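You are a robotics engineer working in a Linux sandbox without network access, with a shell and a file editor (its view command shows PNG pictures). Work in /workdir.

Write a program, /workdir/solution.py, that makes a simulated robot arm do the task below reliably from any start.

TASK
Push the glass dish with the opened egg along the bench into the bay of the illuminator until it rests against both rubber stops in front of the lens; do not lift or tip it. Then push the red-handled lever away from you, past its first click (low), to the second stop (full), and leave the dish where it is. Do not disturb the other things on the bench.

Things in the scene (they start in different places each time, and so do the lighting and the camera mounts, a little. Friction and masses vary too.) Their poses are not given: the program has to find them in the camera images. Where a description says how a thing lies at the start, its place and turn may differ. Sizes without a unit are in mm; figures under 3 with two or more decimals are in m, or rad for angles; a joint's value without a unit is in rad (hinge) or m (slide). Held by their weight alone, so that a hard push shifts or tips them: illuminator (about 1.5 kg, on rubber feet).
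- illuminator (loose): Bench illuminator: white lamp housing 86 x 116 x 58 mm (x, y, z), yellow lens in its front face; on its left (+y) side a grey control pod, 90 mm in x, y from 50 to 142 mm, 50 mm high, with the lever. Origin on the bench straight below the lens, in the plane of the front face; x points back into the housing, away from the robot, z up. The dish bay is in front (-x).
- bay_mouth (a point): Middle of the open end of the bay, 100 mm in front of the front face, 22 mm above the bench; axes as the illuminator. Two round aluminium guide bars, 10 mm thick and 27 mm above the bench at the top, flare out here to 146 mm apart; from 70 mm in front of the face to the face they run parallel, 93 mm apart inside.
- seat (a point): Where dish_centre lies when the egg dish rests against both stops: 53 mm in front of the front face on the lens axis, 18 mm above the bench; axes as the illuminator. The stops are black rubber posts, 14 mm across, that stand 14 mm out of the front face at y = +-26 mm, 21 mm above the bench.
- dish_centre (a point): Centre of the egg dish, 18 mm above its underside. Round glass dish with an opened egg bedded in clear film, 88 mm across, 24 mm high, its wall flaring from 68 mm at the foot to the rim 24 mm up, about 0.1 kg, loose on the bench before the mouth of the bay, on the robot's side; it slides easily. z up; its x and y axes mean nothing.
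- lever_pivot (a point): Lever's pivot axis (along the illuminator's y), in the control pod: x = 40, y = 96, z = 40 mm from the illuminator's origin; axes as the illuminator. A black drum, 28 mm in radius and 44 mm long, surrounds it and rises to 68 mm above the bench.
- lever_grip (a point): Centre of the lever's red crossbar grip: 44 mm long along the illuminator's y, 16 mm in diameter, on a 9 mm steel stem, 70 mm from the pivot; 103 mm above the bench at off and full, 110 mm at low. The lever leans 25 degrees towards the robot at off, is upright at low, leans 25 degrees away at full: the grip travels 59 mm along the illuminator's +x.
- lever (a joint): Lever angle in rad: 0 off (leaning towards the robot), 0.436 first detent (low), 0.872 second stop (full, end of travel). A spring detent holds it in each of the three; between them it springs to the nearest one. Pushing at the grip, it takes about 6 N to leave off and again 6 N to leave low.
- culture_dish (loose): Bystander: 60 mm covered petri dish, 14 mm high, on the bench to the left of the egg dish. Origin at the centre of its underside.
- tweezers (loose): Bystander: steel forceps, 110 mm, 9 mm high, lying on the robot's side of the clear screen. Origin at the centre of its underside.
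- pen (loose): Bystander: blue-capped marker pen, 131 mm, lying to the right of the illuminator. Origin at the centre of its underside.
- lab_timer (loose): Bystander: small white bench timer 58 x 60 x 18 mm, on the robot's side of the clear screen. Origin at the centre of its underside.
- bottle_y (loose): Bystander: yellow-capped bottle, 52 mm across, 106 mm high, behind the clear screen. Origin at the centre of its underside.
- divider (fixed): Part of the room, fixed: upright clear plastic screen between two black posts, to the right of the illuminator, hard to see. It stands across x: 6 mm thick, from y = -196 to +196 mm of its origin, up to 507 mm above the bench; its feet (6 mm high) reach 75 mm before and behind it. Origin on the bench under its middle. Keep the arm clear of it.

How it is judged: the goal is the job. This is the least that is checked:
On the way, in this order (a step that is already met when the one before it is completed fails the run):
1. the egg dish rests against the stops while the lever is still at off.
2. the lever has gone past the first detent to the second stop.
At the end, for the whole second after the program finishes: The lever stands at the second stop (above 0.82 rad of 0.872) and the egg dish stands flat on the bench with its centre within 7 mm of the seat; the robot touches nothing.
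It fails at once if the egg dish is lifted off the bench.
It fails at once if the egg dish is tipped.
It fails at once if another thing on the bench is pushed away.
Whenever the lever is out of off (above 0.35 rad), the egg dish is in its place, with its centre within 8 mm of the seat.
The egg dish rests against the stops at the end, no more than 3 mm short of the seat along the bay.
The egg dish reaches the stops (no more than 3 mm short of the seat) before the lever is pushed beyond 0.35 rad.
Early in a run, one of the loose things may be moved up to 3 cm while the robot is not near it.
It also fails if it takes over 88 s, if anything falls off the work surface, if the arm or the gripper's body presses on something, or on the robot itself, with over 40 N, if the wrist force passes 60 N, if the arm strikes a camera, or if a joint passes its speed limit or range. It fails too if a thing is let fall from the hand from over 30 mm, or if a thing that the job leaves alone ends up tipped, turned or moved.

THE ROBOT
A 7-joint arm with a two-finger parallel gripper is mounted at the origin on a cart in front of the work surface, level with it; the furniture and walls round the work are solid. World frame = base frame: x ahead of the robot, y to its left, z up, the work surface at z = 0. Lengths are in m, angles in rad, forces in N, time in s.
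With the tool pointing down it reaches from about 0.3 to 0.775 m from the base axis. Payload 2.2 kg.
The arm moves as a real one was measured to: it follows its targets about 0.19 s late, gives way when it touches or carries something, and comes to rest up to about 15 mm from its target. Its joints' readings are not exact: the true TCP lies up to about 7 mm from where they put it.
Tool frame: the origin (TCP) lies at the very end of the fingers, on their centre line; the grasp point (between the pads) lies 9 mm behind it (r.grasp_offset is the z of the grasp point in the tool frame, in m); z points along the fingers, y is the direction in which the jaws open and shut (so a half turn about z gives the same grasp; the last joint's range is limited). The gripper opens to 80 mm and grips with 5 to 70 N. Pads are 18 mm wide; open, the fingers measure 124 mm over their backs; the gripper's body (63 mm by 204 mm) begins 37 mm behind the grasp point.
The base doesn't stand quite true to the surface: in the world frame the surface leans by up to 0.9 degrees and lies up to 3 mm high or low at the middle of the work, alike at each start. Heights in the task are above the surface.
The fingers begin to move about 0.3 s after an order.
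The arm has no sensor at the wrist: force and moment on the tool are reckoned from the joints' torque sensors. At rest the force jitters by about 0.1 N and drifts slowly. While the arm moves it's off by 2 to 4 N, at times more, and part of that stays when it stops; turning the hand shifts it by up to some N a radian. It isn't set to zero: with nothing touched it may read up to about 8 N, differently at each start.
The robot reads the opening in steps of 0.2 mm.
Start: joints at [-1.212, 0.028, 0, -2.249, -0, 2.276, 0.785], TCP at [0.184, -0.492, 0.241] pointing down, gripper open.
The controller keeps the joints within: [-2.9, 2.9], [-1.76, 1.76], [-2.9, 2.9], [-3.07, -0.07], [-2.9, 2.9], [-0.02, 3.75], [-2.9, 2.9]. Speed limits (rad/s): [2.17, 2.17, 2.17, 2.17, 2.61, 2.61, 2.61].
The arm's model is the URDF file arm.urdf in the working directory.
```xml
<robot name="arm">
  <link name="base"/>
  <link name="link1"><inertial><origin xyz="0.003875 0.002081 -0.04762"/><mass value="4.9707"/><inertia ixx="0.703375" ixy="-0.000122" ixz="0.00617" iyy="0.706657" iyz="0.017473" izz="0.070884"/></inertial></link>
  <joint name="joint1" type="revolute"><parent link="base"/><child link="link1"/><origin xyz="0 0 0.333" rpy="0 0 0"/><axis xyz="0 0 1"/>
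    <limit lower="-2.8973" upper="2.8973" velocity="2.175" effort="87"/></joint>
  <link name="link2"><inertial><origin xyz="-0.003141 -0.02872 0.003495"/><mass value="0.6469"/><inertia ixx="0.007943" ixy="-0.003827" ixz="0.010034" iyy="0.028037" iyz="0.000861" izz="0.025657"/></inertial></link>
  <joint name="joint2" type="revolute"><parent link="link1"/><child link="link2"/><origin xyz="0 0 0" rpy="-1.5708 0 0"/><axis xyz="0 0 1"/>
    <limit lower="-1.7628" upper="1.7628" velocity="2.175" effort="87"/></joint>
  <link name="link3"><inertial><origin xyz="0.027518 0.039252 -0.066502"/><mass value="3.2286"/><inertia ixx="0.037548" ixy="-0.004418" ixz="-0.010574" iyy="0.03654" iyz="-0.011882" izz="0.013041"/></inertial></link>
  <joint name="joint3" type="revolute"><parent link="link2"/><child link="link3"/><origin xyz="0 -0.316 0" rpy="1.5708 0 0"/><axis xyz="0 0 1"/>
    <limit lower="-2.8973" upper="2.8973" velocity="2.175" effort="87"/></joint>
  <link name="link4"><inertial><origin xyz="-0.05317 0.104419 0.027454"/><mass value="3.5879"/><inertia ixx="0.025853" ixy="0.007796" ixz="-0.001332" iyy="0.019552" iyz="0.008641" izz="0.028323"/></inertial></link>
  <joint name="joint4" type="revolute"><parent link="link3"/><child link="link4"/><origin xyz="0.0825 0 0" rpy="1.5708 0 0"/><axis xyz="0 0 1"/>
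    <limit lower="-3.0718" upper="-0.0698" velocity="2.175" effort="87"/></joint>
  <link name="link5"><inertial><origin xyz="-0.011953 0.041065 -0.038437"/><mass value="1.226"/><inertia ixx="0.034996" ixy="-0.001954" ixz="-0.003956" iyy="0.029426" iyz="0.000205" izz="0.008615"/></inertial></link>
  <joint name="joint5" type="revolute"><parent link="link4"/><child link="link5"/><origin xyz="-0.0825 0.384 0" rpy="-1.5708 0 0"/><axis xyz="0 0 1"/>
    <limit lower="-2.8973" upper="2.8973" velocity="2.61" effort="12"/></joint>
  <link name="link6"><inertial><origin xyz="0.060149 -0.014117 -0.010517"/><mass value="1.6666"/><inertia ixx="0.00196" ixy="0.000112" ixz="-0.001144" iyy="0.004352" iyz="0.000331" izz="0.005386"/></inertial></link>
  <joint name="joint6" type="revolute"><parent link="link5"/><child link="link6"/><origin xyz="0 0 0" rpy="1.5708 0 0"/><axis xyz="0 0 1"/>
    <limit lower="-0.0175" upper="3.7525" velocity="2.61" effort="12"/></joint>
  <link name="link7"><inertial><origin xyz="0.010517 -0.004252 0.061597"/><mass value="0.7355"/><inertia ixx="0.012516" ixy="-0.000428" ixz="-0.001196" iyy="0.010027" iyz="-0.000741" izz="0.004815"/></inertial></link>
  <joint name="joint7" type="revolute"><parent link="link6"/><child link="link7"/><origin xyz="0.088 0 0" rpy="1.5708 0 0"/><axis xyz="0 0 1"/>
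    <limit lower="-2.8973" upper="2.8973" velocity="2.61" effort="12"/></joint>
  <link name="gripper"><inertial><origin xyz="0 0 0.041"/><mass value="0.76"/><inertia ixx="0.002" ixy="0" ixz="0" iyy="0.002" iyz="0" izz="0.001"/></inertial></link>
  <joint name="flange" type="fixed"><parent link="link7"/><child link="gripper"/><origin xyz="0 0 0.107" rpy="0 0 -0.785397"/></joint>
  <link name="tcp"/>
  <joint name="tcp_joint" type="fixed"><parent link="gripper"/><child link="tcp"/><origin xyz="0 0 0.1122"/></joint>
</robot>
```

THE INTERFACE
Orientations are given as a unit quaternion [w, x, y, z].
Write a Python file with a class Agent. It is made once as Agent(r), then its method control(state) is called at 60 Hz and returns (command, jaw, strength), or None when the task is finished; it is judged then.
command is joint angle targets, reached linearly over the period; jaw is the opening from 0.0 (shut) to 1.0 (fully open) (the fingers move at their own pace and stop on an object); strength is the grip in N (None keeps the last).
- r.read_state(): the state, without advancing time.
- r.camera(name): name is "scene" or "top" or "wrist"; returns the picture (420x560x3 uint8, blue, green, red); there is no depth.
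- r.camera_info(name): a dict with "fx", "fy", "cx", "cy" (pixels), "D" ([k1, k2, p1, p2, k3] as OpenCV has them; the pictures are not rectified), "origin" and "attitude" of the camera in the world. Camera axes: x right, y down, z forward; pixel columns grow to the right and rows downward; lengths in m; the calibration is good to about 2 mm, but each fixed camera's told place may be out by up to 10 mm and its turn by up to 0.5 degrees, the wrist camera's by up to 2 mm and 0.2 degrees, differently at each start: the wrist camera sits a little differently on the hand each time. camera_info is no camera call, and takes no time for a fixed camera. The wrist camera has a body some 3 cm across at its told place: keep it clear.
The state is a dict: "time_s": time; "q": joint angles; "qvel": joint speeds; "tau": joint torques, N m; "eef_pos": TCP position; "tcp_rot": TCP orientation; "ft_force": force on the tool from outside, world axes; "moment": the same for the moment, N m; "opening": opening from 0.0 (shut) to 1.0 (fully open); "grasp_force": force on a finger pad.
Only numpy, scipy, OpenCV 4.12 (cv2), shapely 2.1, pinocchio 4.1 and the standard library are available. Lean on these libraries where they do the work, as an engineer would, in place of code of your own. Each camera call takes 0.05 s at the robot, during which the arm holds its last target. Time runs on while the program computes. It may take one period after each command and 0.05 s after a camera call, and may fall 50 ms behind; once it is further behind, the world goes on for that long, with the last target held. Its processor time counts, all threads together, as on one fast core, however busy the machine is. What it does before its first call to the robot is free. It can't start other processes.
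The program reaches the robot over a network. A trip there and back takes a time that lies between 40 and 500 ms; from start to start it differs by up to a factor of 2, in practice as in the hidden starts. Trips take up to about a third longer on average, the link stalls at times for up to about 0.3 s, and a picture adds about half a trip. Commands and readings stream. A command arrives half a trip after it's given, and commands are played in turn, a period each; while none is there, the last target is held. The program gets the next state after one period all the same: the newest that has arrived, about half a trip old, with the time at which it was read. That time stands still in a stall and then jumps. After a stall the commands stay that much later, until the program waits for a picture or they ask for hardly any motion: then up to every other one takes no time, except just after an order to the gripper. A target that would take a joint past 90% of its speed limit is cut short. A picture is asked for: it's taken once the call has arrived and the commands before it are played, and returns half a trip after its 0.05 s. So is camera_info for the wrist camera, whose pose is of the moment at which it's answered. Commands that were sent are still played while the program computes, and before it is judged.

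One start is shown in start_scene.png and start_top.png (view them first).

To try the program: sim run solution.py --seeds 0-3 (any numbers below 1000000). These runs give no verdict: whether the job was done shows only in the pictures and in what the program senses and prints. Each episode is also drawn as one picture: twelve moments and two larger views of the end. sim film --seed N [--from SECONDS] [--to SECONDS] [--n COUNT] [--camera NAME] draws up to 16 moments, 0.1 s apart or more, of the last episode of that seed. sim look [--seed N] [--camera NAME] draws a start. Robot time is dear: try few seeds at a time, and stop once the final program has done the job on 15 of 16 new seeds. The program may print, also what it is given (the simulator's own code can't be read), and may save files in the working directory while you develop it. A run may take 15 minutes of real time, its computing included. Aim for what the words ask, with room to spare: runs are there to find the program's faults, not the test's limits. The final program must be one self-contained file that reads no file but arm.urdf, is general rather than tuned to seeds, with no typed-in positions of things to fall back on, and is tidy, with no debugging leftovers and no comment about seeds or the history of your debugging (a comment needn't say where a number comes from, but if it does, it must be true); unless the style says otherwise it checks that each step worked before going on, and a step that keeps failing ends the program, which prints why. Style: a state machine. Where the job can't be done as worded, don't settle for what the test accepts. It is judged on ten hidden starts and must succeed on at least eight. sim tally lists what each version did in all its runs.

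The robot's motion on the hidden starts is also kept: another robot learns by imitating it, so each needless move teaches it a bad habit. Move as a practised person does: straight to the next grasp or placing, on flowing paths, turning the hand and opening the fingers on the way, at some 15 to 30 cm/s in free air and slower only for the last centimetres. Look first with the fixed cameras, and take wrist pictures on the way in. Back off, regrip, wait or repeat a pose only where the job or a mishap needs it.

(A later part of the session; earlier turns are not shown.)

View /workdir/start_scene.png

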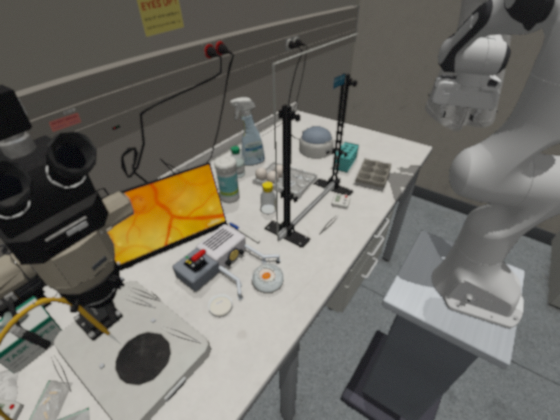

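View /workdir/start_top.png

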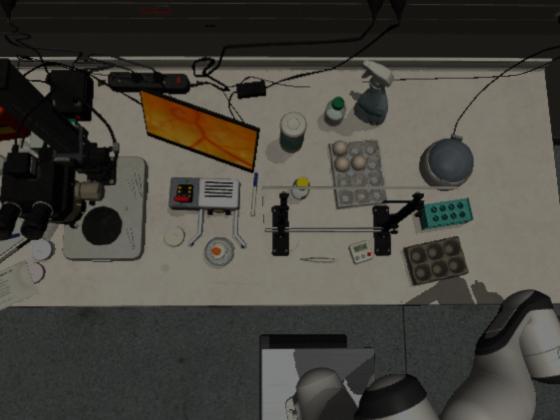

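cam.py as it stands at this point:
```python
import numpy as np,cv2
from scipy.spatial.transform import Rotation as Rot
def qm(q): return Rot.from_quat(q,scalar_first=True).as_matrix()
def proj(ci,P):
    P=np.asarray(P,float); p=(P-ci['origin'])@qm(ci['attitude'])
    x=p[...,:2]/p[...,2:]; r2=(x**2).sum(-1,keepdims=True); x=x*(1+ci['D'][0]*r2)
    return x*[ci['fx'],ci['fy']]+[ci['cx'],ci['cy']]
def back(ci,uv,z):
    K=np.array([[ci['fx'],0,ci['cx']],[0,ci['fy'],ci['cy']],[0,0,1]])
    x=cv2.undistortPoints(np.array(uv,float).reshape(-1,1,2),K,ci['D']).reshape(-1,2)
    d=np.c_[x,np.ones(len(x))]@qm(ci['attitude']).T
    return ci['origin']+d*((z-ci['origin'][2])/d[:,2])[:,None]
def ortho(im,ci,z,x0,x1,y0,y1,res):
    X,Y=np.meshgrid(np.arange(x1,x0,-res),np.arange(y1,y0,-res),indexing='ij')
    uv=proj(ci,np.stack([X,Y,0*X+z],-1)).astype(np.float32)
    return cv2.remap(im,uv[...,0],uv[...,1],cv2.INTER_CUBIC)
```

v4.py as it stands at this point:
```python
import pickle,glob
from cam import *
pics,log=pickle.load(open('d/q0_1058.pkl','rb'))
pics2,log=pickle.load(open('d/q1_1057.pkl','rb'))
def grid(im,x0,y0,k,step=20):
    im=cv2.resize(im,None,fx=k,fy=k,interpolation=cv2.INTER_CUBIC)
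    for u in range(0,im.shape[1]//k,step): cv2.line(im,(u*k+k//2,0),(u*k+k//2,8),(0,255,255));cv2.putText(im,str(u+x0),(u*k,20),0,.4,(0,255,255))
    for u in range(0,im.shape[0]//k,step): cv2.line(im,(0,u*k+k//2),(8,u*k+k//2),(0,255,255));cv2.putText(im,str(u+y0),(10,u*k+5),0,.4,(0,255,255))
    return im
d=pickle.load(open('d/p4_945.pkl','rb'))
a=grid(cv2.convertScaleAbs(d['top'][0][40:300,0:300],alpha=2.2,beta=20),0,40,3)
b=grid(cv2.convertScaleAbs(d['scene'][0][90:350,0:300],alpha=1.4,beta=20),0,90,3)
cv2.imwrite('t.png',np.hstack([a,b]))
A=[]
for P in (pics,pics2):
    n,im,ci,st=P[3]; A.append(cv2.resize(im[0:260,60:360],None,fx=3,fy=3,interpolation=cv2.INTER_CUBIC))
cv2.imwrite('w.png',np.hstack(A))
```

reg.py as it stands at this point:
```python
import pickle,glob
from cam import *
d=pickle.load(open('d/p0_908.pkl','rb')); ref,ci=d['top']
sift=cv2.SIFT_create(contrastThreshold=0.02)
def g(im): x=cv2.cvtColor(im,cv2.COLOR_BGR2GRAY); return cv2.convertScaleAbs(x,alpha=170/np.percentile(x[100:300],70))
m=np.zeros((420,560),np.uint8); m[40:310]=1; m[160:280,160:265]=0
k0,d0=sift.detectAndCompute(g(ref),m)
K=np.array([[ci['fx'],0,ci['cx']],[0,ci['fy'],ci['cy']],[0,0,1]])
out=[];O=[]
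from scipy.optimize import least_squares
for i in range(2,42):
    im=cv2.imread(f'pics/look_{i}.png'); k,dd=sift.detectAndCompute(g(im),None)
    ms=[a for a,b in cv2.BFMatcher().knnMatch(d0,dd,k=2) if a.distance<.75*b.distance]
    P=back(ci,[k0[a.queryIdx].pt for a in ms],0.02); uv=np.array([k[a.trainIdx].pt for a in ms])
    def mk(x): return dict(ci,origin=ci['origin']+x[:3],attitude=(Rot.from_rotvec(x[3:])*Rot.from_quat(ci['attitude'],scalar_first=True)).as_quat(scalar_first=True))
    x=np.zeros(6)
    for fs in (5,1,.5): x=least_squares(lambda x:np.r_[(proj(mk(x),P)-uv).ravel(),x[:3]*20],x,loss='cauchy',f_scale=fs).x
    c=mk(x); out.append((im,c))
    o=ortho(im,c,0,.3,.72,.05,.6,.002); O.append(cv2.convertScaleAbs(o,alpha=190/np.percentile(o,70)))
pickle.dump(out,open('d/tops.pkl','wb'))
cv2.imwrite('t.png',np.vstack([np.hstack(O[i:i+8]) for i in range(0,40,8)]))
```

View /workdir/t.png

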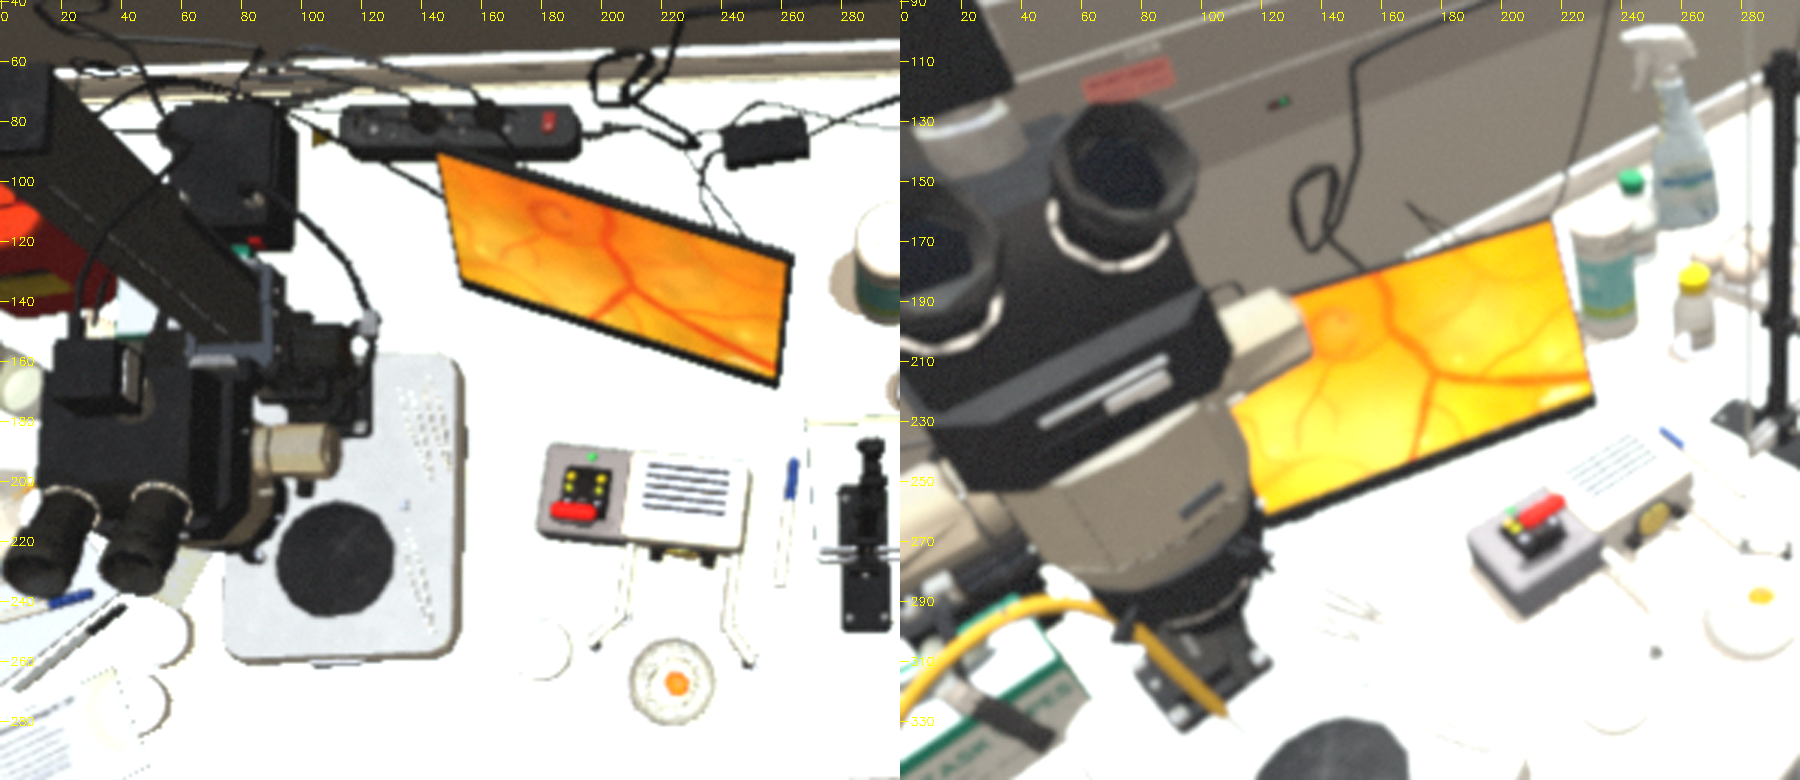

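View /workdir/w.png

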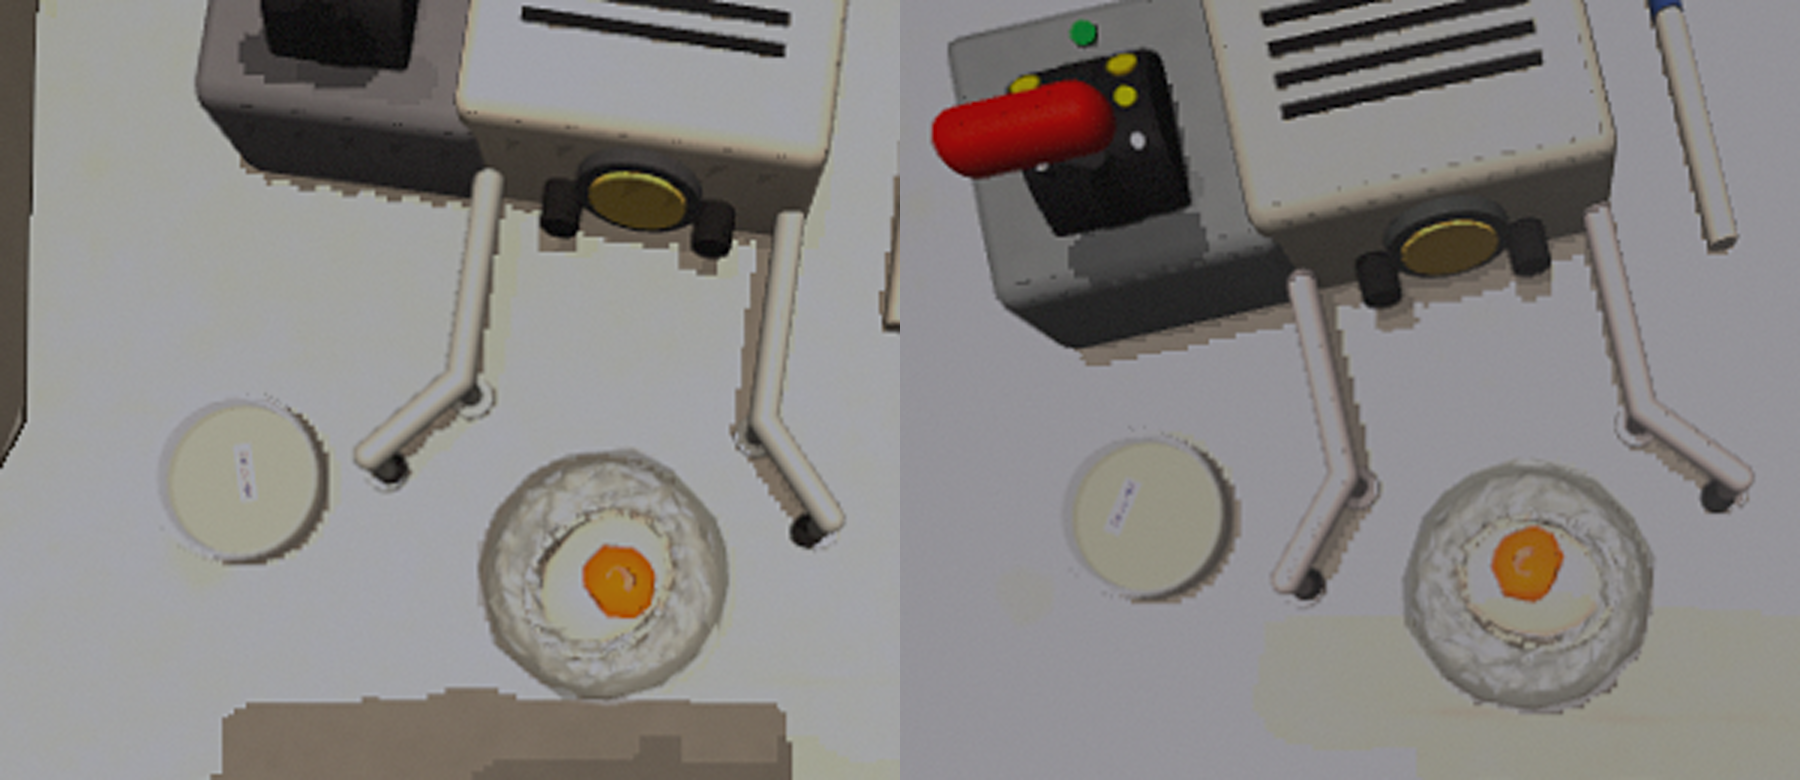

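```bash
cd /workdir; cat > tri.py <<'E'
import pickle
from cam import *
from scipy.optimize import least_squares
np.set_printoptions(precision=4,suppress=True)
def tri(obs):
    r=least_squares(lambda P:np.concatenate([proj(c,P)-u for c,u in obs]),[.5,.3,.05]); return r.x,np.abs(r.fun).max().round(1)
d=pickle.load(open('d/p4_945.pkl','rb'));T=d['top'][1];S=d['scene'][1]
for n,a,b in [('mon TR',(263,125),(217,161)),('mon BR',(259,168),(231,223)),('knob',(112,189),(130,197)),('plate',(123,184),(123,311)),('eyepiece',(44,228),(74,147)),('grip',(190.5,209.5),(213,260))]: print(n,tri([(T,a),(S,b)]))
pics,log=pickle.load(open('d/q1_1057.pkl','rb'))
A=[]
W=[p for p in pics[3:] if p[0]=='wrist']
# illuminator frame from bar ends
c=W[0][2]
px=lambda u,v:[60+(u-900+.5)/3-.5,(v+.5)/3-.5]
P=back(c,[px(1283,582),px(1742,479),px(1344,471),px(1643,404)],.022); print(P,np.linalg.norm(P[0]-P[1]),np.linalg.norm(P[2]-P[3]))
ey=(P[0]-P[1]);ey/=np.linalg.norm(ey);ex=np.array([ey[1],-ey[0],0]);O=(P[2]+P[3])/2+.07*ex;O[2]=0;print(O,np.arctan2(ex[1],ex[0]))
def lo(im,c,z):
    X,Y=np.meshgrid(np.arange(.1,-.12,-.00025),np.arange(.15,-.09,-.00025),indexing='ij')
    uv=proj(c,O+X[...,None]*ex+Y[...,None]*ey+[0,0,z]).astype(np.float32)
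    o=cv2.convertScaleAbs(cv2.remap(im,uv[...,0],uv[...,1],cv2.INTER_CUBIC),alpha=1.4)
    for x in range(-120,101,20): cv2.line(o,(0,(100-x)*4),(960,(100-x)*4),(255,100,0));cv2.putText(o,str(x),(0,(100-x)*4),0,.5,(0,255,255))
    for y in range(-80,151,20): cv2.line(o,((150-y)*4,0),((150-y)*4,880),(255,100,0));cv2.putText(o,str(y),((150-y)*4,14),0,.5,(0,255,255))
    return o
cv2.imwrite('w.png',np.vstack([np.hstack([lo(W[0][1],W[0][2],.058),lo(W[4][1],W[4][2],.058)]),np.hstack([lo(W[0][1],W[0][2],.022),lo(W[4][1],W[4][2],.022)])]))
E
python tri.py
```

View /workdir/w.png

```text
mon TR (array([0.7219, 0.1638, 0.2113]), np.float64(1.5))
mon BR (array([0.6662, 0.1864, 0.0144]), np.float64(2.2))
knob (array([0.5197, 0.5081, 0.3775]), np.float64(2.3))
plate (array([0.625 , 0.5864, 0.0387]), np.float64(1.3))
eyepiece (array([0.403 , 0.5839, 0.5367]), np.float64(2.3))
grip (array([0.5257, 0.3757, 0.1055]), np.float64(1.4))
[[0.383  0.3391 0.022 ]
 [0.4183 0.1845 0.022 ]
 [0.4206 0.319  0.022 ]
 [0.4438 0.2181 0.022 ]] 0.1585596274328601 0.10359890237408405
[0.5004 0.2841 0.    ] 0.22397777111767755
```

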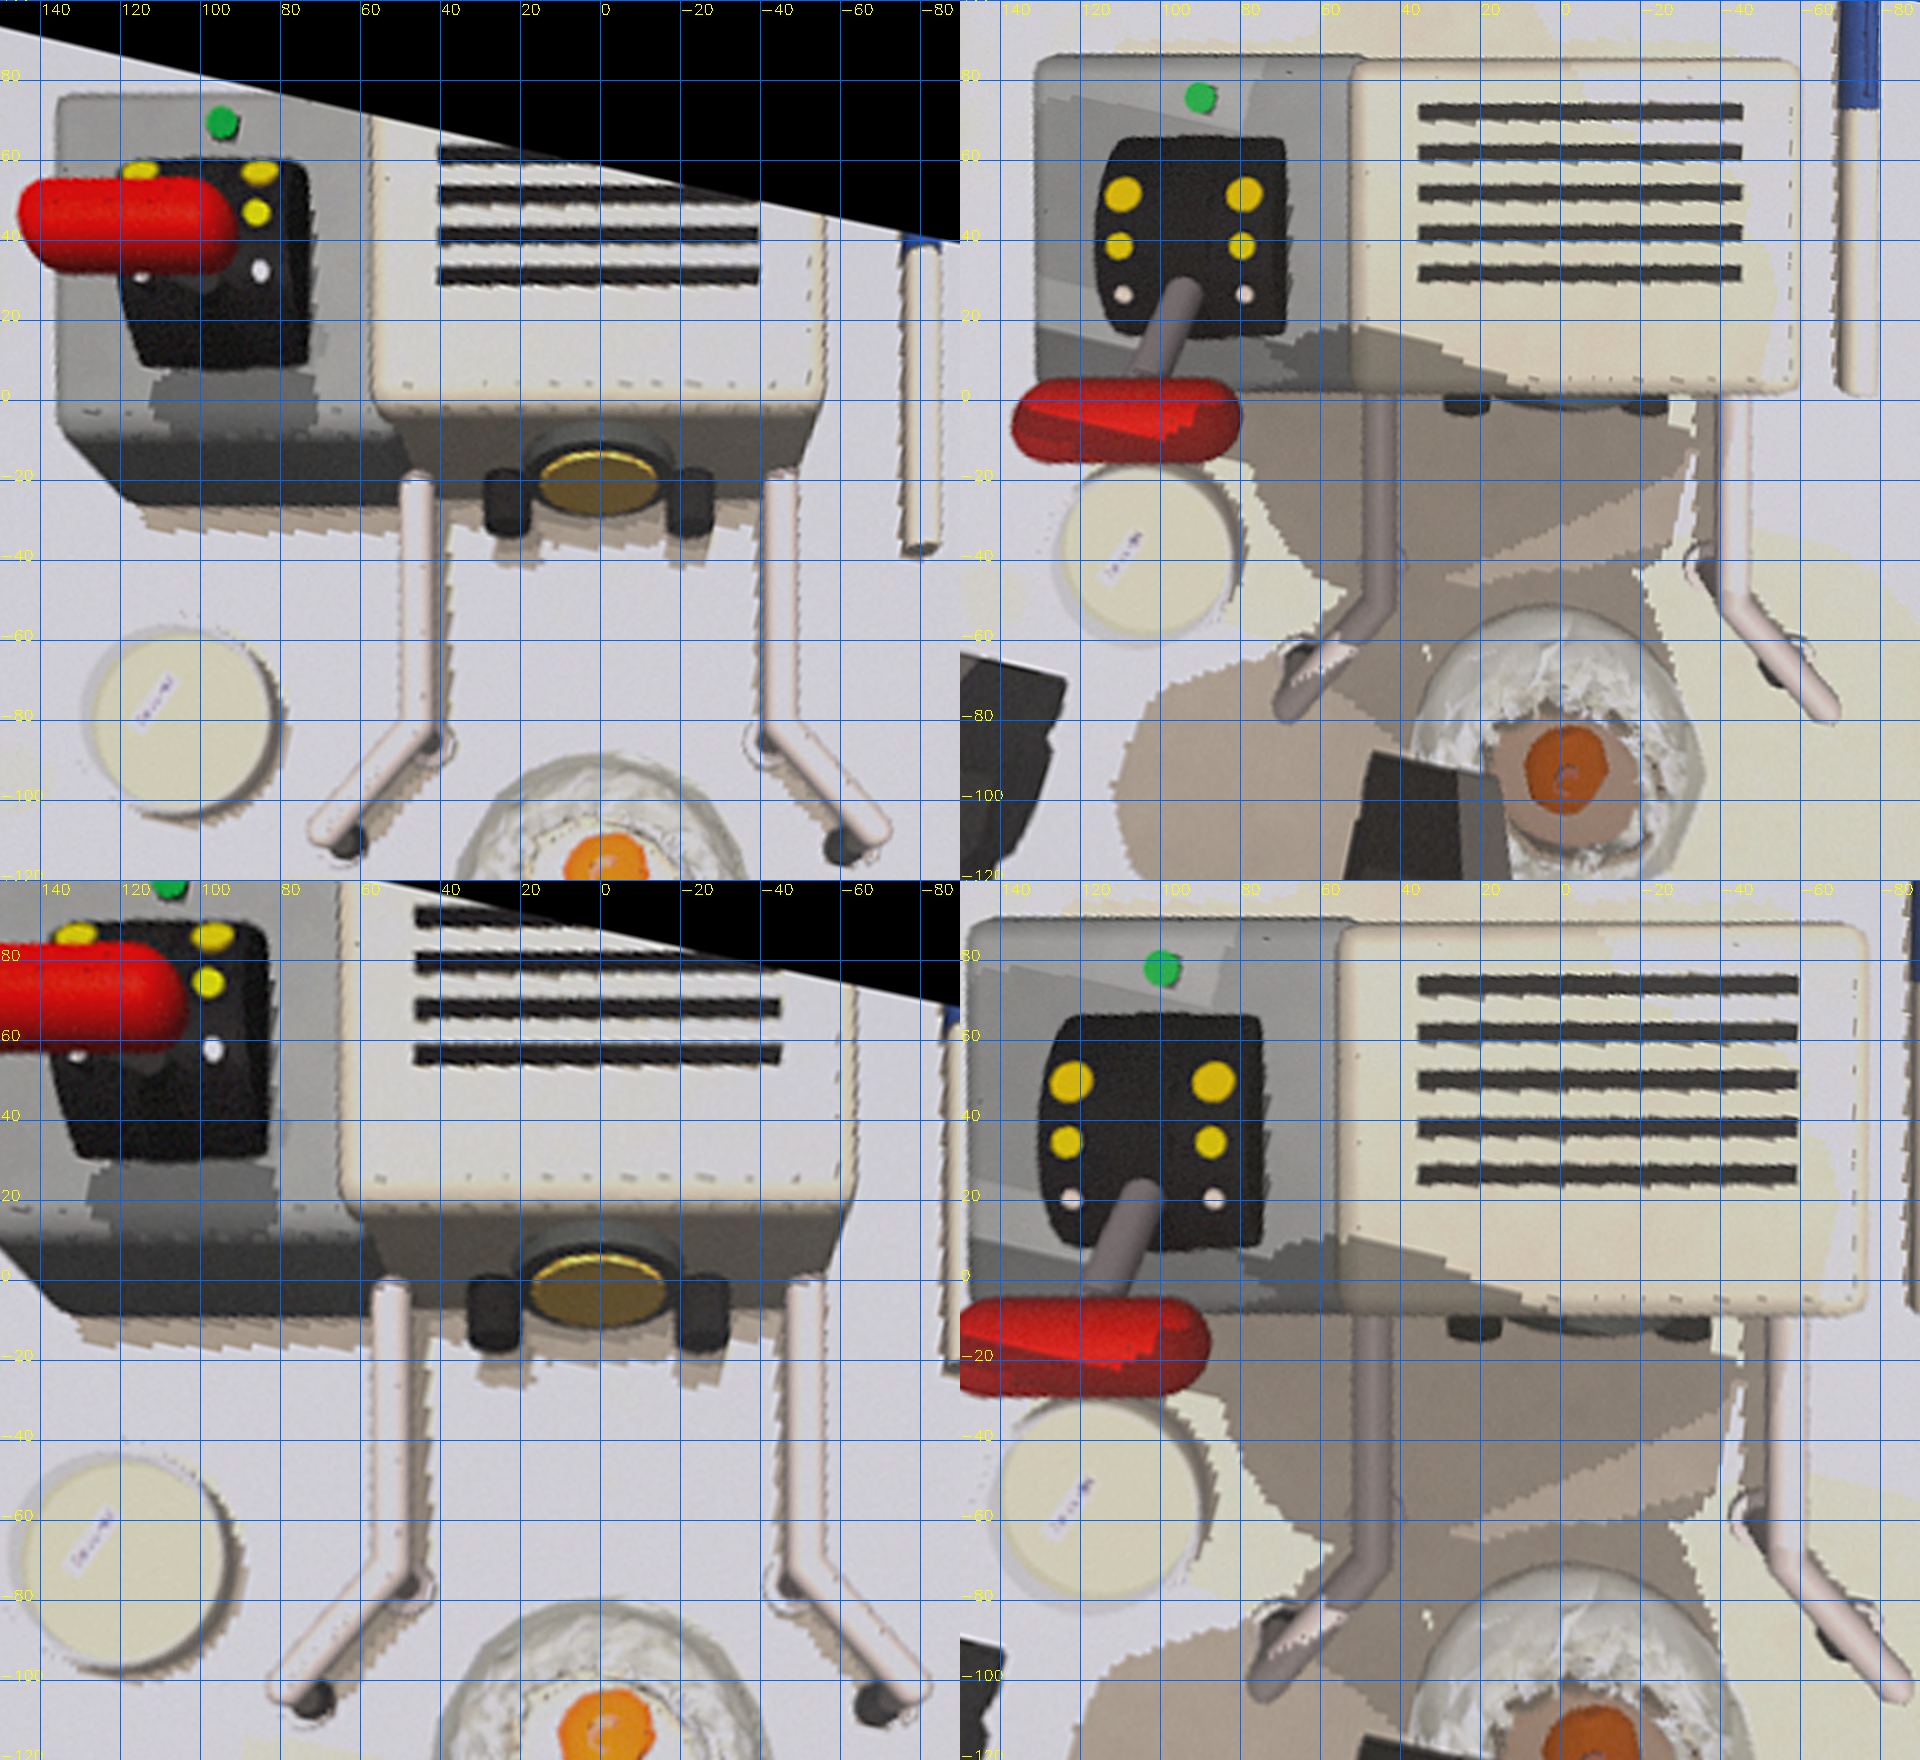

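```bash
cd /workdir; cat > part_vision.py <<'E'
"""Slide the egg dish into the illuminator's bay, then push the lever to full.

States: SURVEY -> APPROACH -> SLIDE -> SEAT -> TO_LEVER -> SWITCH -> WITHDRAW.
Lengths are in m and angles in rad.  A "pose" of a thing on the bench is (x, y, z, yaw);
a hand pose is (x, y, z, yaw, pitch), with pitch > 0 swinging the fingertips forward.
"""
from dataclasses import dataclass

import cv2
import numpy as np
import pinocchio as pin
import shapely
from scipy.ndimage import uniform_filter1d
from scipy.optimize import least_squares
from scipy.spatial.transform import Rotation

cv2.setNumThreads(1)

RATE = 60

# The illuminator, in its own frame.
SEAT_X = -0.053
PIVOT = np.array([0.040, 0.096, 0.040])
LEVER_ARM = 0.070
LEVER_LOW = 0.436
LEVER_FULL = 0.872
GRIP_RADIUS = 0.008

DISH_RADIUS = 0.044
RIM_HEIGHT = 0.024


class Failure(Exception):
    """The job cannot go on; the message says why."""


def place(pose, points):
    """World coordinates of points given in the frame of a pose."""
    c, s = np.cos(pose[3]), np.sin(pose[3])
    return np.asarray(points) @ np.array([[c, s, 0], [-s, c, 0], [0, 0, 1]]) + pose[:3]


def local(pose, points):
    """Coordinates of world points in the frame of a pose."""
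    return place(np.array([0, 0, 0, -pose[3]]), np.asarray(points) - pose[:3])


def grip_centre(angle):
    """Centre of the lever's grip in the illuminator's frame."""
    lean = angle - LEVER_LOW
    return PIVOT + LEVER_ARM * np.array([np.sin(lean), 0, np.cos(lean)])


def rotation(quaternion):
    return Rotation.from_quat(quaternion, scalar_first=True).as_matrix()


# ---------------------------------------------------------------- vision

class View:
    """A picture with the calibration and the world pose of its camera."""

    def __init__(self, image, info, origin, axes):
        self.origin, self.axes = origin, axes
        self.focal = np.array([info["fx"], info["fy"]])
        self.centre = np.array([info["cx"], info["cy"]])
        matrix = np.array([[info["fx"], 0, info["cx"]], [0, info["fy"], info["cy"]], [0, 0, 1]])
        image = cv2.undistort(image, matrix, np.asarray(info["D"], float))
        self.hsv = cv2.cvtColor(image, cv2.COLOR_BGR2HSV)
        # Differences of logarithms do not depend on how brightly the scene is lit.
        self.colour = np.log(cv2.GaussianBlur(image.astype(np.float32), (0, 0), 0.6) + 20)
        self.grey = cv2.transform(self.colour, np.full((1, 3), 1 / 3))

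    def project(self, points):
        p = (points - self.origin) @ self.axes
        return p[..., :2] / p[..., 2:] * self.focal + self.centre

    def at_height(self, pixel, z):
        """The world point at height z that is seen at a pixel."""
        ray = self.axes @ np.append((pixel - self.centre) / self.focal, 1)
        return self.origin + ray * (z - self.origin[2]) / ray[2]

    def sample(self, pixels, colour=False):
        """Log brightness (or log colour) at a 2-D array of pixels; NaN outside the picture."""
        return cv2.remap(self.colour if colour else self.grey, pixels.astype(np.float32), None,
                         cv2.INTER_LINEAR, borderValue=(np.nan,) * 3)

    def blobs(self, hues, z, areas):
        """Centres, taken at height z, of vivid patches with hue and area (m^2) in given ranges."""
        hue, saturation, value = cv2.split(self.hsv)
        in_range = (hue.astype(np.int16) - hues[0]) % 180 <= hues[1] - hues[0]
        mask = (in_range & (saturation > 130) & (value > 35)).astype(np.uint8)
        _, _, stats, pixels = cv2.connectedComponentsWithStats(mask)
        found = []
        for count, pixel in zip(stats[1:, cv2.CC_STAT_AREA], pixels[1:]):
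            if count >= 12:
                point = self.at_height(pixel, z)
                depth = (point - self.origin) @ self.axes[:, 2]
                if areas[0] < count * depth ** 2 / self.focal.prod() < areas[1]:
                    found.append(point)
        return found

    def grips(self, z):
        return self.blobs((-8, 5), z + 0.105, (3.5e-4, 16e-4))

    def yolks(self, z):
        return self.blobs((4, 24), z + 0.028, (2.5e-4, 12e-4))


@dataclass
class Outline:
    """Points on the edges of a thing's dark parts, with normals from dark to bright."""
    points: np.ndarray
    normals: np.ndarray

    @classmethod
    def from_lines(cls, lines):
        """Lines are (start, end, normal, number of points), in mm."""
        points = np.vstack([np.linspace(a, b, n) for a, b, _, n in lines]) / 1000
        normals = np.vstack([np.tile(normal, (n, 1)) for _, _, normal, n in lines])
        return cls(points, normals.astype(float))


def illuminator_outline():
    """The five vent slots on the housing's top and the sides of the two stops."""
    lines = []
    for side in (-1, 1):
        for x in (32, 42, 52, 62, 72):
            edge = x + 2 * side
            lines.append(((edge, -34, 58), (edge, 34, 58), (side, 0, 0), 4))
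            lines.append(((x - 0.5, 40 * side, 58), (x + 0.5, 40 * side, 58), (0, side, 0), 2))
        lines.append(((-11, 33 * side, 21), (-5, 33 * side, 21), (0, side, 0), 4))
        lines.append(((-12, 19 * side, 21), (-10, 19 * side, 21), (0, -side, 0), 2))
    return Outline.from_lines(lines)


def screen_outline(feet):
    """The near halves of the screen's black feet, which stand at the given y (mm)."""
    lines = []
    for y in feet:
        lines.append(((-75, y - 17, 6), (-75, y + 17, 6), (-1, 0, 0), 6))
        for side in (-1, 1):
            lines.append(((-67, y + 25 * side, 6), (-25, y + 25 * side, 6), (0, side, 0), 5))
    return Outline.from_lines(lines)


ILLUMINATOR = illuminator_outline()
SCREEN = screen_outline((-150, 150))
SCREEN_LEFT_FOOT = screen_outline((150,))


def shifts(reach, step):
    """Horizontal shifts on a square grid, as an array (n, 1, 3)."""
    x, y = np.meshgrid(*[np.arange(-reach, reach + step / 2, step)] * 2)
    return np.stack([x.ravel(), y.ravel(), np.zeros(x.size)], axis=1)[:, None]


def search(view, outline, poses, grid, gap, enough):
    """Best (score, pose) over shifts of the poses; the score is 1 if every edge shows.

    An edge shows fully if log brightness rises by `enough` from `gap` inside to `gap` outside.
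    """
    best = (-np.inf, None)
    for pose in poses:
        dark, bright = (
            view.sample(view.project(place(pose, outline.points + d * outline.normals) + grid))
            for d in (-gap, gap))
        scores = np.nan_to_num(np.clip((bright - dark) / enough, -1, 1)).mean(axis=1)
        i = scores.argmax()
        if scores[i] > best[0]:
            best = (scores[i], pose + np.append(grid[i, 0], 0))
    return best


def nearest_edges(view, outline, pose, reach):
    """Find the outline's edges within `reach` pixels: (pixels, image normals, which were seen)."""
    pixels = view.project(place(pose, outline.points))
    normals = view.project(place(pose, outline.points + 1e-3 * outline.normals)) - pixels
    normals /= np.linalg.norm(normals, axis=1, keepdims=True)
    steps = np.arange(-reach, reach + 0.01, 0.25)
    profile = np.exp(view.sample(pixels[:, None] + steps[:, None] * normals[:, None]))
    rise = np.nan_to_num(np.diff(profile, axis=1) / profile.mean(axis=1, keepdims=True))
    weight = np.maximum(rise - 0.5 * rise.max(axis=1, keepdims=True), 0) + 1e-12
    offset = weight @ (steps[1:] - 0.125) / weight.sum(axis=1)
    return pixels + offset[:, None] * normals, normals, rise.max(axis=1) > 0.03


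def find_illuminator(view):
    """Rough pose of the illuminator anywhere in an overhead view, lever at off; or None."""
    best = (0.4, None)
    for grip in view.grips(0):
        poses = [np.append(grip - place(np.array([0, 0, 0, yaw]), grip_centre(0)), yaw)
                 for yaw in np.radians(np.arange(-60, 61, 2))]
        found = search(view, ILLUMINATOR, poses, shifts(0.006, 0.002), 0.0025, 0.25)
        best = max(best, found, key=lambda item: item[0])
    return best[1]


def fit_illuminator(view, guess):
    """(pose, lever angle) from a wrist view, given the pose to within some cm; or None."""
    grips = view.grips(guess[2])
    if not grips:
        return None
    grip = min(grips, key=lambda p: np.linalg.norm(p - place(guess, grip_centre(LEVER_LOW))))
    grip_pixel = view.project(grip)
    seen_at = local(guess, grip)
    poses = [np.append(grip - place(np.array([0, 0, 0, yaw]), seen_at), yaw)
             for yaw in guess[3] + np.radians(np.arange(-15, 16, 3))]
    poses = [pose + np.append(place(np.array([0, 0, 0, pose[3]]),
                                    [0, seen_at[1] - PIVOT[1], 0]), 0) for pose in poses]
    return None
E
python - <<'E'
s=open('/workdir/part_vision.py').read()
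s=s[:s.index('def fit_illuminator')]
s=s[:s.index('def find_illuminator')]+'''def poses_under(view, grip, angle, z, yaws):
    """Illuminator poses at height z that put the grip, at this lever angle, where it is seen."""
    centre = grip_centre(angle)
    seen = view.at_height(view.project(grip), z + centre[2])
    return [np.append(seen - place(np.array([0, 0, 0, yaw]), centre), yaw) for yaw in yaws]


def find_illuminator(view):
    """Rough pose of the illuminator, lever at off, anywhere in an overhead view; or None."""
    poses = [pose for grip in view.grips(0)
             for pose in poses_under(view, grip, 0, 0, np.radians(np.arange(-60, 61, 2)))]
    score, pose = search(view, ILLUMINATOR, poses, shifts(0.004, 0.002), 0.0025, 0.25)
    return pose if score > 0.4 else None


def fit_illuminator(view, guess, angles):
    """(pose, lever angle) from a wrist view, trying the lever at the given angles; or None."""
    yaws = guess[3] + np.radians(np.arange(-20, 21, 2))
    best = (0.5, None, None, None)
    for grip in view.grips(guess[2]):
        for angle in angles:
            score, pose = search(view, ILLUMINATOR, poses_under(view, grip, angle, guess[2], yaws),
                                 shifts(0.006, 0.0015), 0.002, 0.5)
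            if score > best[0]:
                best = (score, pose, angle, view.project(grip))
    _, pose, angle, grip_pixel = best
    if pose is None:
        return None
    x = np.append(pose, angle)
    reach = 0.003 * view.focal[0] / (view.origin[2] - pose[2] - 0.058)
    for _ in range(3):
        pixels, normals, seen = nearest_edges(view, ILLUMINATOR, x[:4], reach)

        def misfit(x):
            edges = ((view.project(place(x[:4], ILLUMINATOR.points)) - pixels) * normals).sum(1)
            grip = view.project(place(x[:4], grip_centre(x[4]))) - grip_pixel
            return np.concatenate([edges[seen], grip])

        x = least_squares(misfit, x, loss="soft_l1", f_scale=0.5, x_scale=[1, 1, 1, 10, 10],
                          max_nfev=10).x
    return x[:4], x[4]


def find_yolk(view, lamp):
    """The yolk in or before the bay of the illuminator at pose `lamp`; or None."""
    mouth = place(lamp, [-0.11, 0, RIM_HEIGHT])
    near = [p for p in view.yolks(lamp[2])
            if np.linalg.norm(p - mouth) < 0.12 and local(lamp, p)[0] < -0.03]
    return min(near, key=lambda p: np.linalg.norm(p - mouth), default=None)


def fit_dish(view, lamp):
    """Centre of the dish's rim from a wrist view; or None.  The yolk lies off centre."""
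    centre = find_yolk(view, lamp)
    if centre is None:
        return None
    centre[2] = lamp[2] + RIM_HEIGHT
    around = np.linspace(0, 2 * np.pi, 90, endpoint=False)
    spokes = np.stack([np.cos(around), np.sin(around), 0 * around], axis=1)
    for grid in (shifts(0.018, 0.001), shifts(0.002, 0.00025)):
        inner, outer = (view.sample(view.project(centre + radius * spokes + grid), colour=True)
                        for radius in (DISH_RADIUS - 0.0022, DISH_RADIUS + 0.0010))
        # The glass may be darker or, over shadow, brighter than the bench, but is greener.
        step = np.nan_to_num(inner - outer)
        shade = np.minimum(np.abs(step.mean(axis=2)) / 0.2, 1)
        green = np.clip((step[..., 1] - step[..., 2]) / 0.04, -1, 1)
        scores = (shade + green).mean(axis=1) / 2
        centre = centre + grid[scores.argmax(), 0]
    fit_dish.score=scores.max()
    return centre if scores.max() > 0.2 else None


def find_screen(view, lamp):
    """Pose of the clear screen, to the right of the illuminator, in an overhead view; or None."""
    guess = np.array([lamp[0], lamp[1] - 0.35, 0, 0])
    _, pose = search(view, SCREEN, [guess], shifts(0.24, 0.006), 0.005, 0.6)
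    score, pose = search(view, SCREEN, [pose], shifts(0.006, 0.001), 0.003, 0.6)
    find_screen.score=score
    return pose if score > 0.6 else None


def refine_screen(view, guess):
    """The screen's pose from its left foot in a wrist view, if that is in sight."""
    score, pose = search(view, SCREEN_LEFT_FOOT, [guess], shifts(0.03, 0.0015), 0.002, 0.6)
    refine_screen.score=score
    return pose if score > 0.75 else guess
'''
open('/workdir/part_vision.py','w').write(s)
E
cat > tv.py <<'E'
import pickle,glob,time
from part_vision import *
np.set_printoptions(precision=4,suppress=True,linewidth=200)
def V(im,ci): return View(im,ci,ci['origin'],rotation(ci['attitude']))
res=[]
for i,(im,ci) in enumerate(pickle.load(open('d/tops.pkl','rb'))):
    t=time.time();v=V(im,ci);L=find_illuminator(v)
    if L is None: print(i,'none');continue
    sc=search(v,ILLUMINATOR,[L],shifts(0,1),.0025,.25)[0]
    y=find_yolk(v,L);S=find_screen(v,L); res.append((L,y,S))
    print(100+i,L,'%.2f'%sc,None if y is None else local(L,y),S,'%.2f %.3fs'%(find_screen.score,time.time()-t))
pickle.dump(res,open('d/layouts.pkl','wb'))
for f in sorted(glob.glob('d/q*.pkl')):
    pics,log=pickle.load(open(f,'rb'))
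    v=V(*pics[0][1:3]);L=find_illuminator(v);S=find_screen(v,L);print(f,L,S)
    for k in (3,8):
        t=time.time();v=V(*pics[k][1:3]);r=fit_illuminator(v,L,[0]);print('  ',r)
        if r is None: continue
        D=fit_dish(v,r[0]);print('     ',D,None if D is None else local(r[0],D),fit_dish.score,refine_screen(v,S),refine_screen.score,time.time()-t)
E
python tv.py
```

```text
100 [0.45   0.2833 0.     0.3142] 0.87 [-0.1267  0.0154  0.028 ] [ 0.486  -0.0547  0.      0.    ] 0.99 0.063s
101 [ 0.4649  0.281   0.     -0.0349] 0.90 [-0.1091  0.0052  0.028 ] [ 0.4859 -0.054   0.      0.    ] 1.00 0.061s
102 [0.5195 0.2773 0.     0.2443] 0.92 [-0.1359 -0.0117  0.028 ] [ 0.4895 -0.0537  0.      0.    ] 1.00 0.055s
103 [0.5552 0.2621 0.     0.    ] 0.90 [-0.1139  0.0034  0.028 ] [ 0.4862 -0.0549  0.      0.    ] 1.00 0.054s
104 [ 0.5103  0.2786  0.     -0.1745] 0.94 [-0.1279 -0.0078  0.028 ] [ 0.4853 -0.0544  0.      0.    ] 1.00 0.054s
105 [0.5166 0.2952 0.     0.2094] 0.90 [-0.1117 -0.0034  0.028 ] [ 0.4866 -0.0548  0.      0.    ] 1.00 0.043s
106 [0.4539 0.2787 0.     0.5236] 0.92 [-0.1148 -0.0064  0.028 ] [ 0.4879 -0.0533  0.      0.    ] 1.00 0.088s
107 [ 0.5246  0.2731  0.     -0.2443] 0.94 [-0.1235 -0.0021  0.028 ] [ 0.4856 -0.0549  0.      0.    ] 1.00 0.056s
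108 [ 0.5027  0.286   0.     -0.0349] 0.90 [-0.132  0.008  0.028] [ 0.4857 -0.054   0.      0.    ] 1.00 0.045s
109 [0.5501 0.2589 0.     0.0698] 0.92 [-0.1308  0.0082  0.028 ] [ 0.4861 -0.0541  0.      0.    ] 1.00 0.057s
110 [0.5379 0.286  0.     0.    ] 0.92 [-0.1136  0.0079  0.028 ] [ 0.4879 -0.053   0.      0.    ] 1.00 0.058s
111 [0.5443 0.2577 0.     0.1396] 0.94 [-0.1215 -0.0073  0.028 ] [ 0.4873 -0.0543  0.      0.    ] 1.00 0.076s
112 [ 0.5436  0.2817  0.     -0.2793] 0.93 [-0.1368 -0.0052  0.028 ] [ 0.4866 -0.0543  0.      0.    ] 1.00 0.055s
113 [0.5402 0.259  0.     0.1047] 0.86 [-0.1312  0.0078  0.028 ] [ 0.4892 -0.054   0.      0.    ] 1.00 0.043s
114 [ 0.5034  0.2718  0.     -0.0698] 0.88 [-0.1141 -0.0171  0.028 ] [ 0.4854 -0.0542  0.      0.    ] 1.00 0.056s
115 [0.5467 0.2813 0.     0.1396] 0.91 [-0.1266 -0.0252  0.028 ] [ 0.4857 -0.0547  0.      0.    ] 1.00 0.046s
116 [ 0.4513  0.301   0.     -0.0698] 0.90 [-0.1258  0.0053  0.028 ] [ 0.4883 -0.054   0.      0.    ] 1.00 0.049s
117 [0.4872 0.2689 0.     0.0349] 0.89 [-0.1317  0.0251  0.028 ] [ 0.4892 -0.0531  0.      0.    ] 0.96 0.075s
118 [ 0.5624  0.2693  0.     -0.0349] 0.91 [-0.1224  0.0098  0.028 ] [ 0.4874 -0.0547  0.      0.    ] 1.00 0.058s
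119 [ 0.5827  0.2504  0.     -0.0698] 0.89 [-0.1168  0.009   0.028 ] [ 0.4857 -0.0546  0.      0.    ] 1.00 0.038s
120 [0.5777 0.2523 0.     0.1396] 0.87 [-0.1217 -0.0077  0.028 ] [ 0.4867 -0.0547  0.      0.    ] 1.00 0.040s
121 [ 0.5257  0.2939  0.     -0.0349] 0.86 [-0.1207 -0.011   0.028 ] [ 0.4867 -0.0541  0.      0.    ] 1.00 0.063s
122 [0.5087 0.2969 0.     0.384 ] 0.88 [-0.1224 -0.0007  0.028 ] [ 0.4867 -0.0551  0.      0.    ] 0.97 0.037s
123 [ 0.5681  0.2509  0.     -0.0349] 0.93 [-0.1333  0.0029  0.028 ] [ 0.4851 -0.0541  0.      0.    ] 1.00 0.047s
124 [0.4519 0.3019 0.     0.0349] 0.95 [-0.122   0.0102  0.028 ] [ 0.4879 -0.0551  0.      0.    ] 1.00 0.058s
125 [ 0.5312  0.2807  0.     -0.3142] 0.88 [-0.1206 -0.0077  0.028 ] [ 0.4892 -0.0543  0.      0.    ] 1.00 0.039s
126 [0.5309 0.2805 0.     0.    ] 0.89 [-0.133  -0.0034  0.028 ] [ 0.4869 -0.0545  0.      0.    ] 1.00 0.039s
127 [0.4782 0.291  0.     0.0698] 0.92 [-0.111  0.005  0.028] [ 0.4892 -0.054   0.      0.    ] 1.00 0.050s
128 [ 0.5574  0.2601  0.     -0.3142] 0.98 [-0.1246  0.0037  0.028 ] [ 0.4854 -0.0539  0.      0.    ] 1.00 0.052s
129 [ 0.5538  0.2703  0.     -0.0698] 0.93 [-0.1269  0.0185  0.028 ] [ 0.4858 -0.0537  0.      0.    ] 1.00 0.050s
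130 [ 0.5362  0.2556  0.     -0.0698] 0.93 [-0.1141 -0.0031  0.028 ] [ 0.4852 -0.0544  0.      0.    ] 1.00 0.039s
131 [0.5389 0.2874 0.     0.1745] 0.89 [-0.1256  0.0122  0.028 ] [ 0.4849 -0.0536  0.      0.    ] 1.00 0.040s
132 [0.5271 0.278  0.     0.2094] 0.91 [-0.1191  0.0096  0.028 ] [ 0.4881 -0.053   0.      0.    ] 0.99 0.061s
133 [0.5156 0.272  0.     0.2094] 0.85 [-0.1325  0.0115  0.028 ] [ 0.4896 -0.054   0.      0.    ] 1.00 0.062s
134 [0.4928 0.277  0.     0.1047] 0.95 [-0.1103 -0.0083  0.028 ] [ 0.4868 -0.055   0.      0.    ] 1.00 0.060s
135 [ 0.5032  0.2952  0.     -0.1396] 0.90 [-0.1343  0.0241  0.028 ] [ 0.4852 -0.0528  0.      0.    ] 1.00 0.040s
136 [0.5146 0.2803 0.     0.3491] 0.92 [-0.1221 -0.0027  0.028 ] [ 0.4876 -0.0547  0.      0.    ] 1.00 0.051s
137 [0.5252 0.2808 0.     0.1396] 0.93 [-0.1251 -0.0014  0.028 ] [ 0.4882 -0.0542  0.      0.    ] 1.00 0.050s
138 [ 0.5738  0.3053  0.     -0.0698] 0.85 [-0.1163 -0.0028  0.028 ] [ 0.4878 -0.0537  0.      0.    ] 1.00 0.060s
139 [ 0.5526  0.3008 -0.      0.    ] 0.92 [-0.12   -0.0163  0.028 ] [ 0.4876 -0.0542  0.      0.    ] 1.00 0.051s
d/q0_1058.pkl [ 0.4974  0.2804  0.     -0.1396] [ 0.4834 -0.0446  0.      0.    ]
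   None
   (array([ 0.5047,  0.2776,  0.0042, -0.1374]), np.float64(-0.0015768894995915462))
      [0.38   0.2916 0.0282] [-0.1254 -0.0031  0.024 ] 0.46756986 [ 0.4834 -0.0446  0.      0.    ] 0.625 0.048845767974853516
d/q1_1057.pkl [0.4881 0.2834 0.     0.2094] [ 0.4781 -0.0406  0.      0.    ]
   (array([0.4986, 0.2842, 0.0014, 0.2247]), np.float64(-0.0008544546302854384))
      [0.3846 0.2738 0.0254] [-0.1134  0.0153  0.024 ] 0.22101855 [ 0.4916 -0.0436  0.      0.    ] 1.0 0.04474520683288574
   (array([0.5014, 0.2798, 0.0024, 0.2217]), np.float64(-0.0028810652500218833))
      [0.3905 0.2548 0.0264] [-0.1137 -0.0001  0.024 ] 0.41587892 [ 0.4946 -0.0466  0.      0.    ] 0.9370882 0.044973134994506836
d/q2_1091.pkl [ 0.5305  0.2926  0.     -0.1396] [ 0.4915 -0.0454  0.      0.    ]
   (array([ 0.525 ,  0.2927,  0.004 , -0.1489]), np.float64(-0.0033054873378650013))
      [0.4103 0.3213 0.028 ] [-0.1177  0.0113  0.024 ] 0.5681814 [ 0.493  -0.0454  0.      0.    ] 1.0 0.046399831771850586
   (array([ 0.5283,  0.2889,  0.0058, -0.1467]), np.float64(0.006559501457066514))
      [0.4218 0.3209 0.0298] [-0.1101  0.0161  0.024 ] 0.4708688 [ 0.4915 -0.0454  0.      0.    ] 0.4375 0.045255184173583984
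```

```bash
cd /workdir; cat > td.py <<'E'
import pickle,glob,time
from part_vision import *
def V(im,ci): return View(im,ci,ci['origin'],rotation(ci['attitude']))
R=[]
for f in sorted(glob.glob('d/q*.pkl')):
    pics,log=pickle.load(open(f,'rb'))
    L=find_illuminator(V(*pics[0][1:3]));row=[]
    for k in (3,5,8):
        v=V(*pics[k][1:3]);y=find_yolk(v,L);y[2]=.027
        g=shifts(.07,.0005)[::-1];n=int(len(g)**.5);c=v.sample(v.project((y+g).reshape(n,n,3).transpose(1,0,2)),True);c=np.nan_to_num(c,nan=4)
        a=np.clip((np.exp(c)-20)*1.5,0,255).astype(np.uint8)
        ch=np.stack([c[...,0]-c[...,1],c[...,0]*0,c[...,2]-c[...,1]],-1);ch-=np.median(ch,axis=(0,1))
        row+=[a,np.clip(128+ch*1000,0,255).astype(np.uint8)]
    R.append(np.hstack(row))
cv2.imwrite('w.png',np.vstack(R))
E
python td.py
```

View /workdir/w.png

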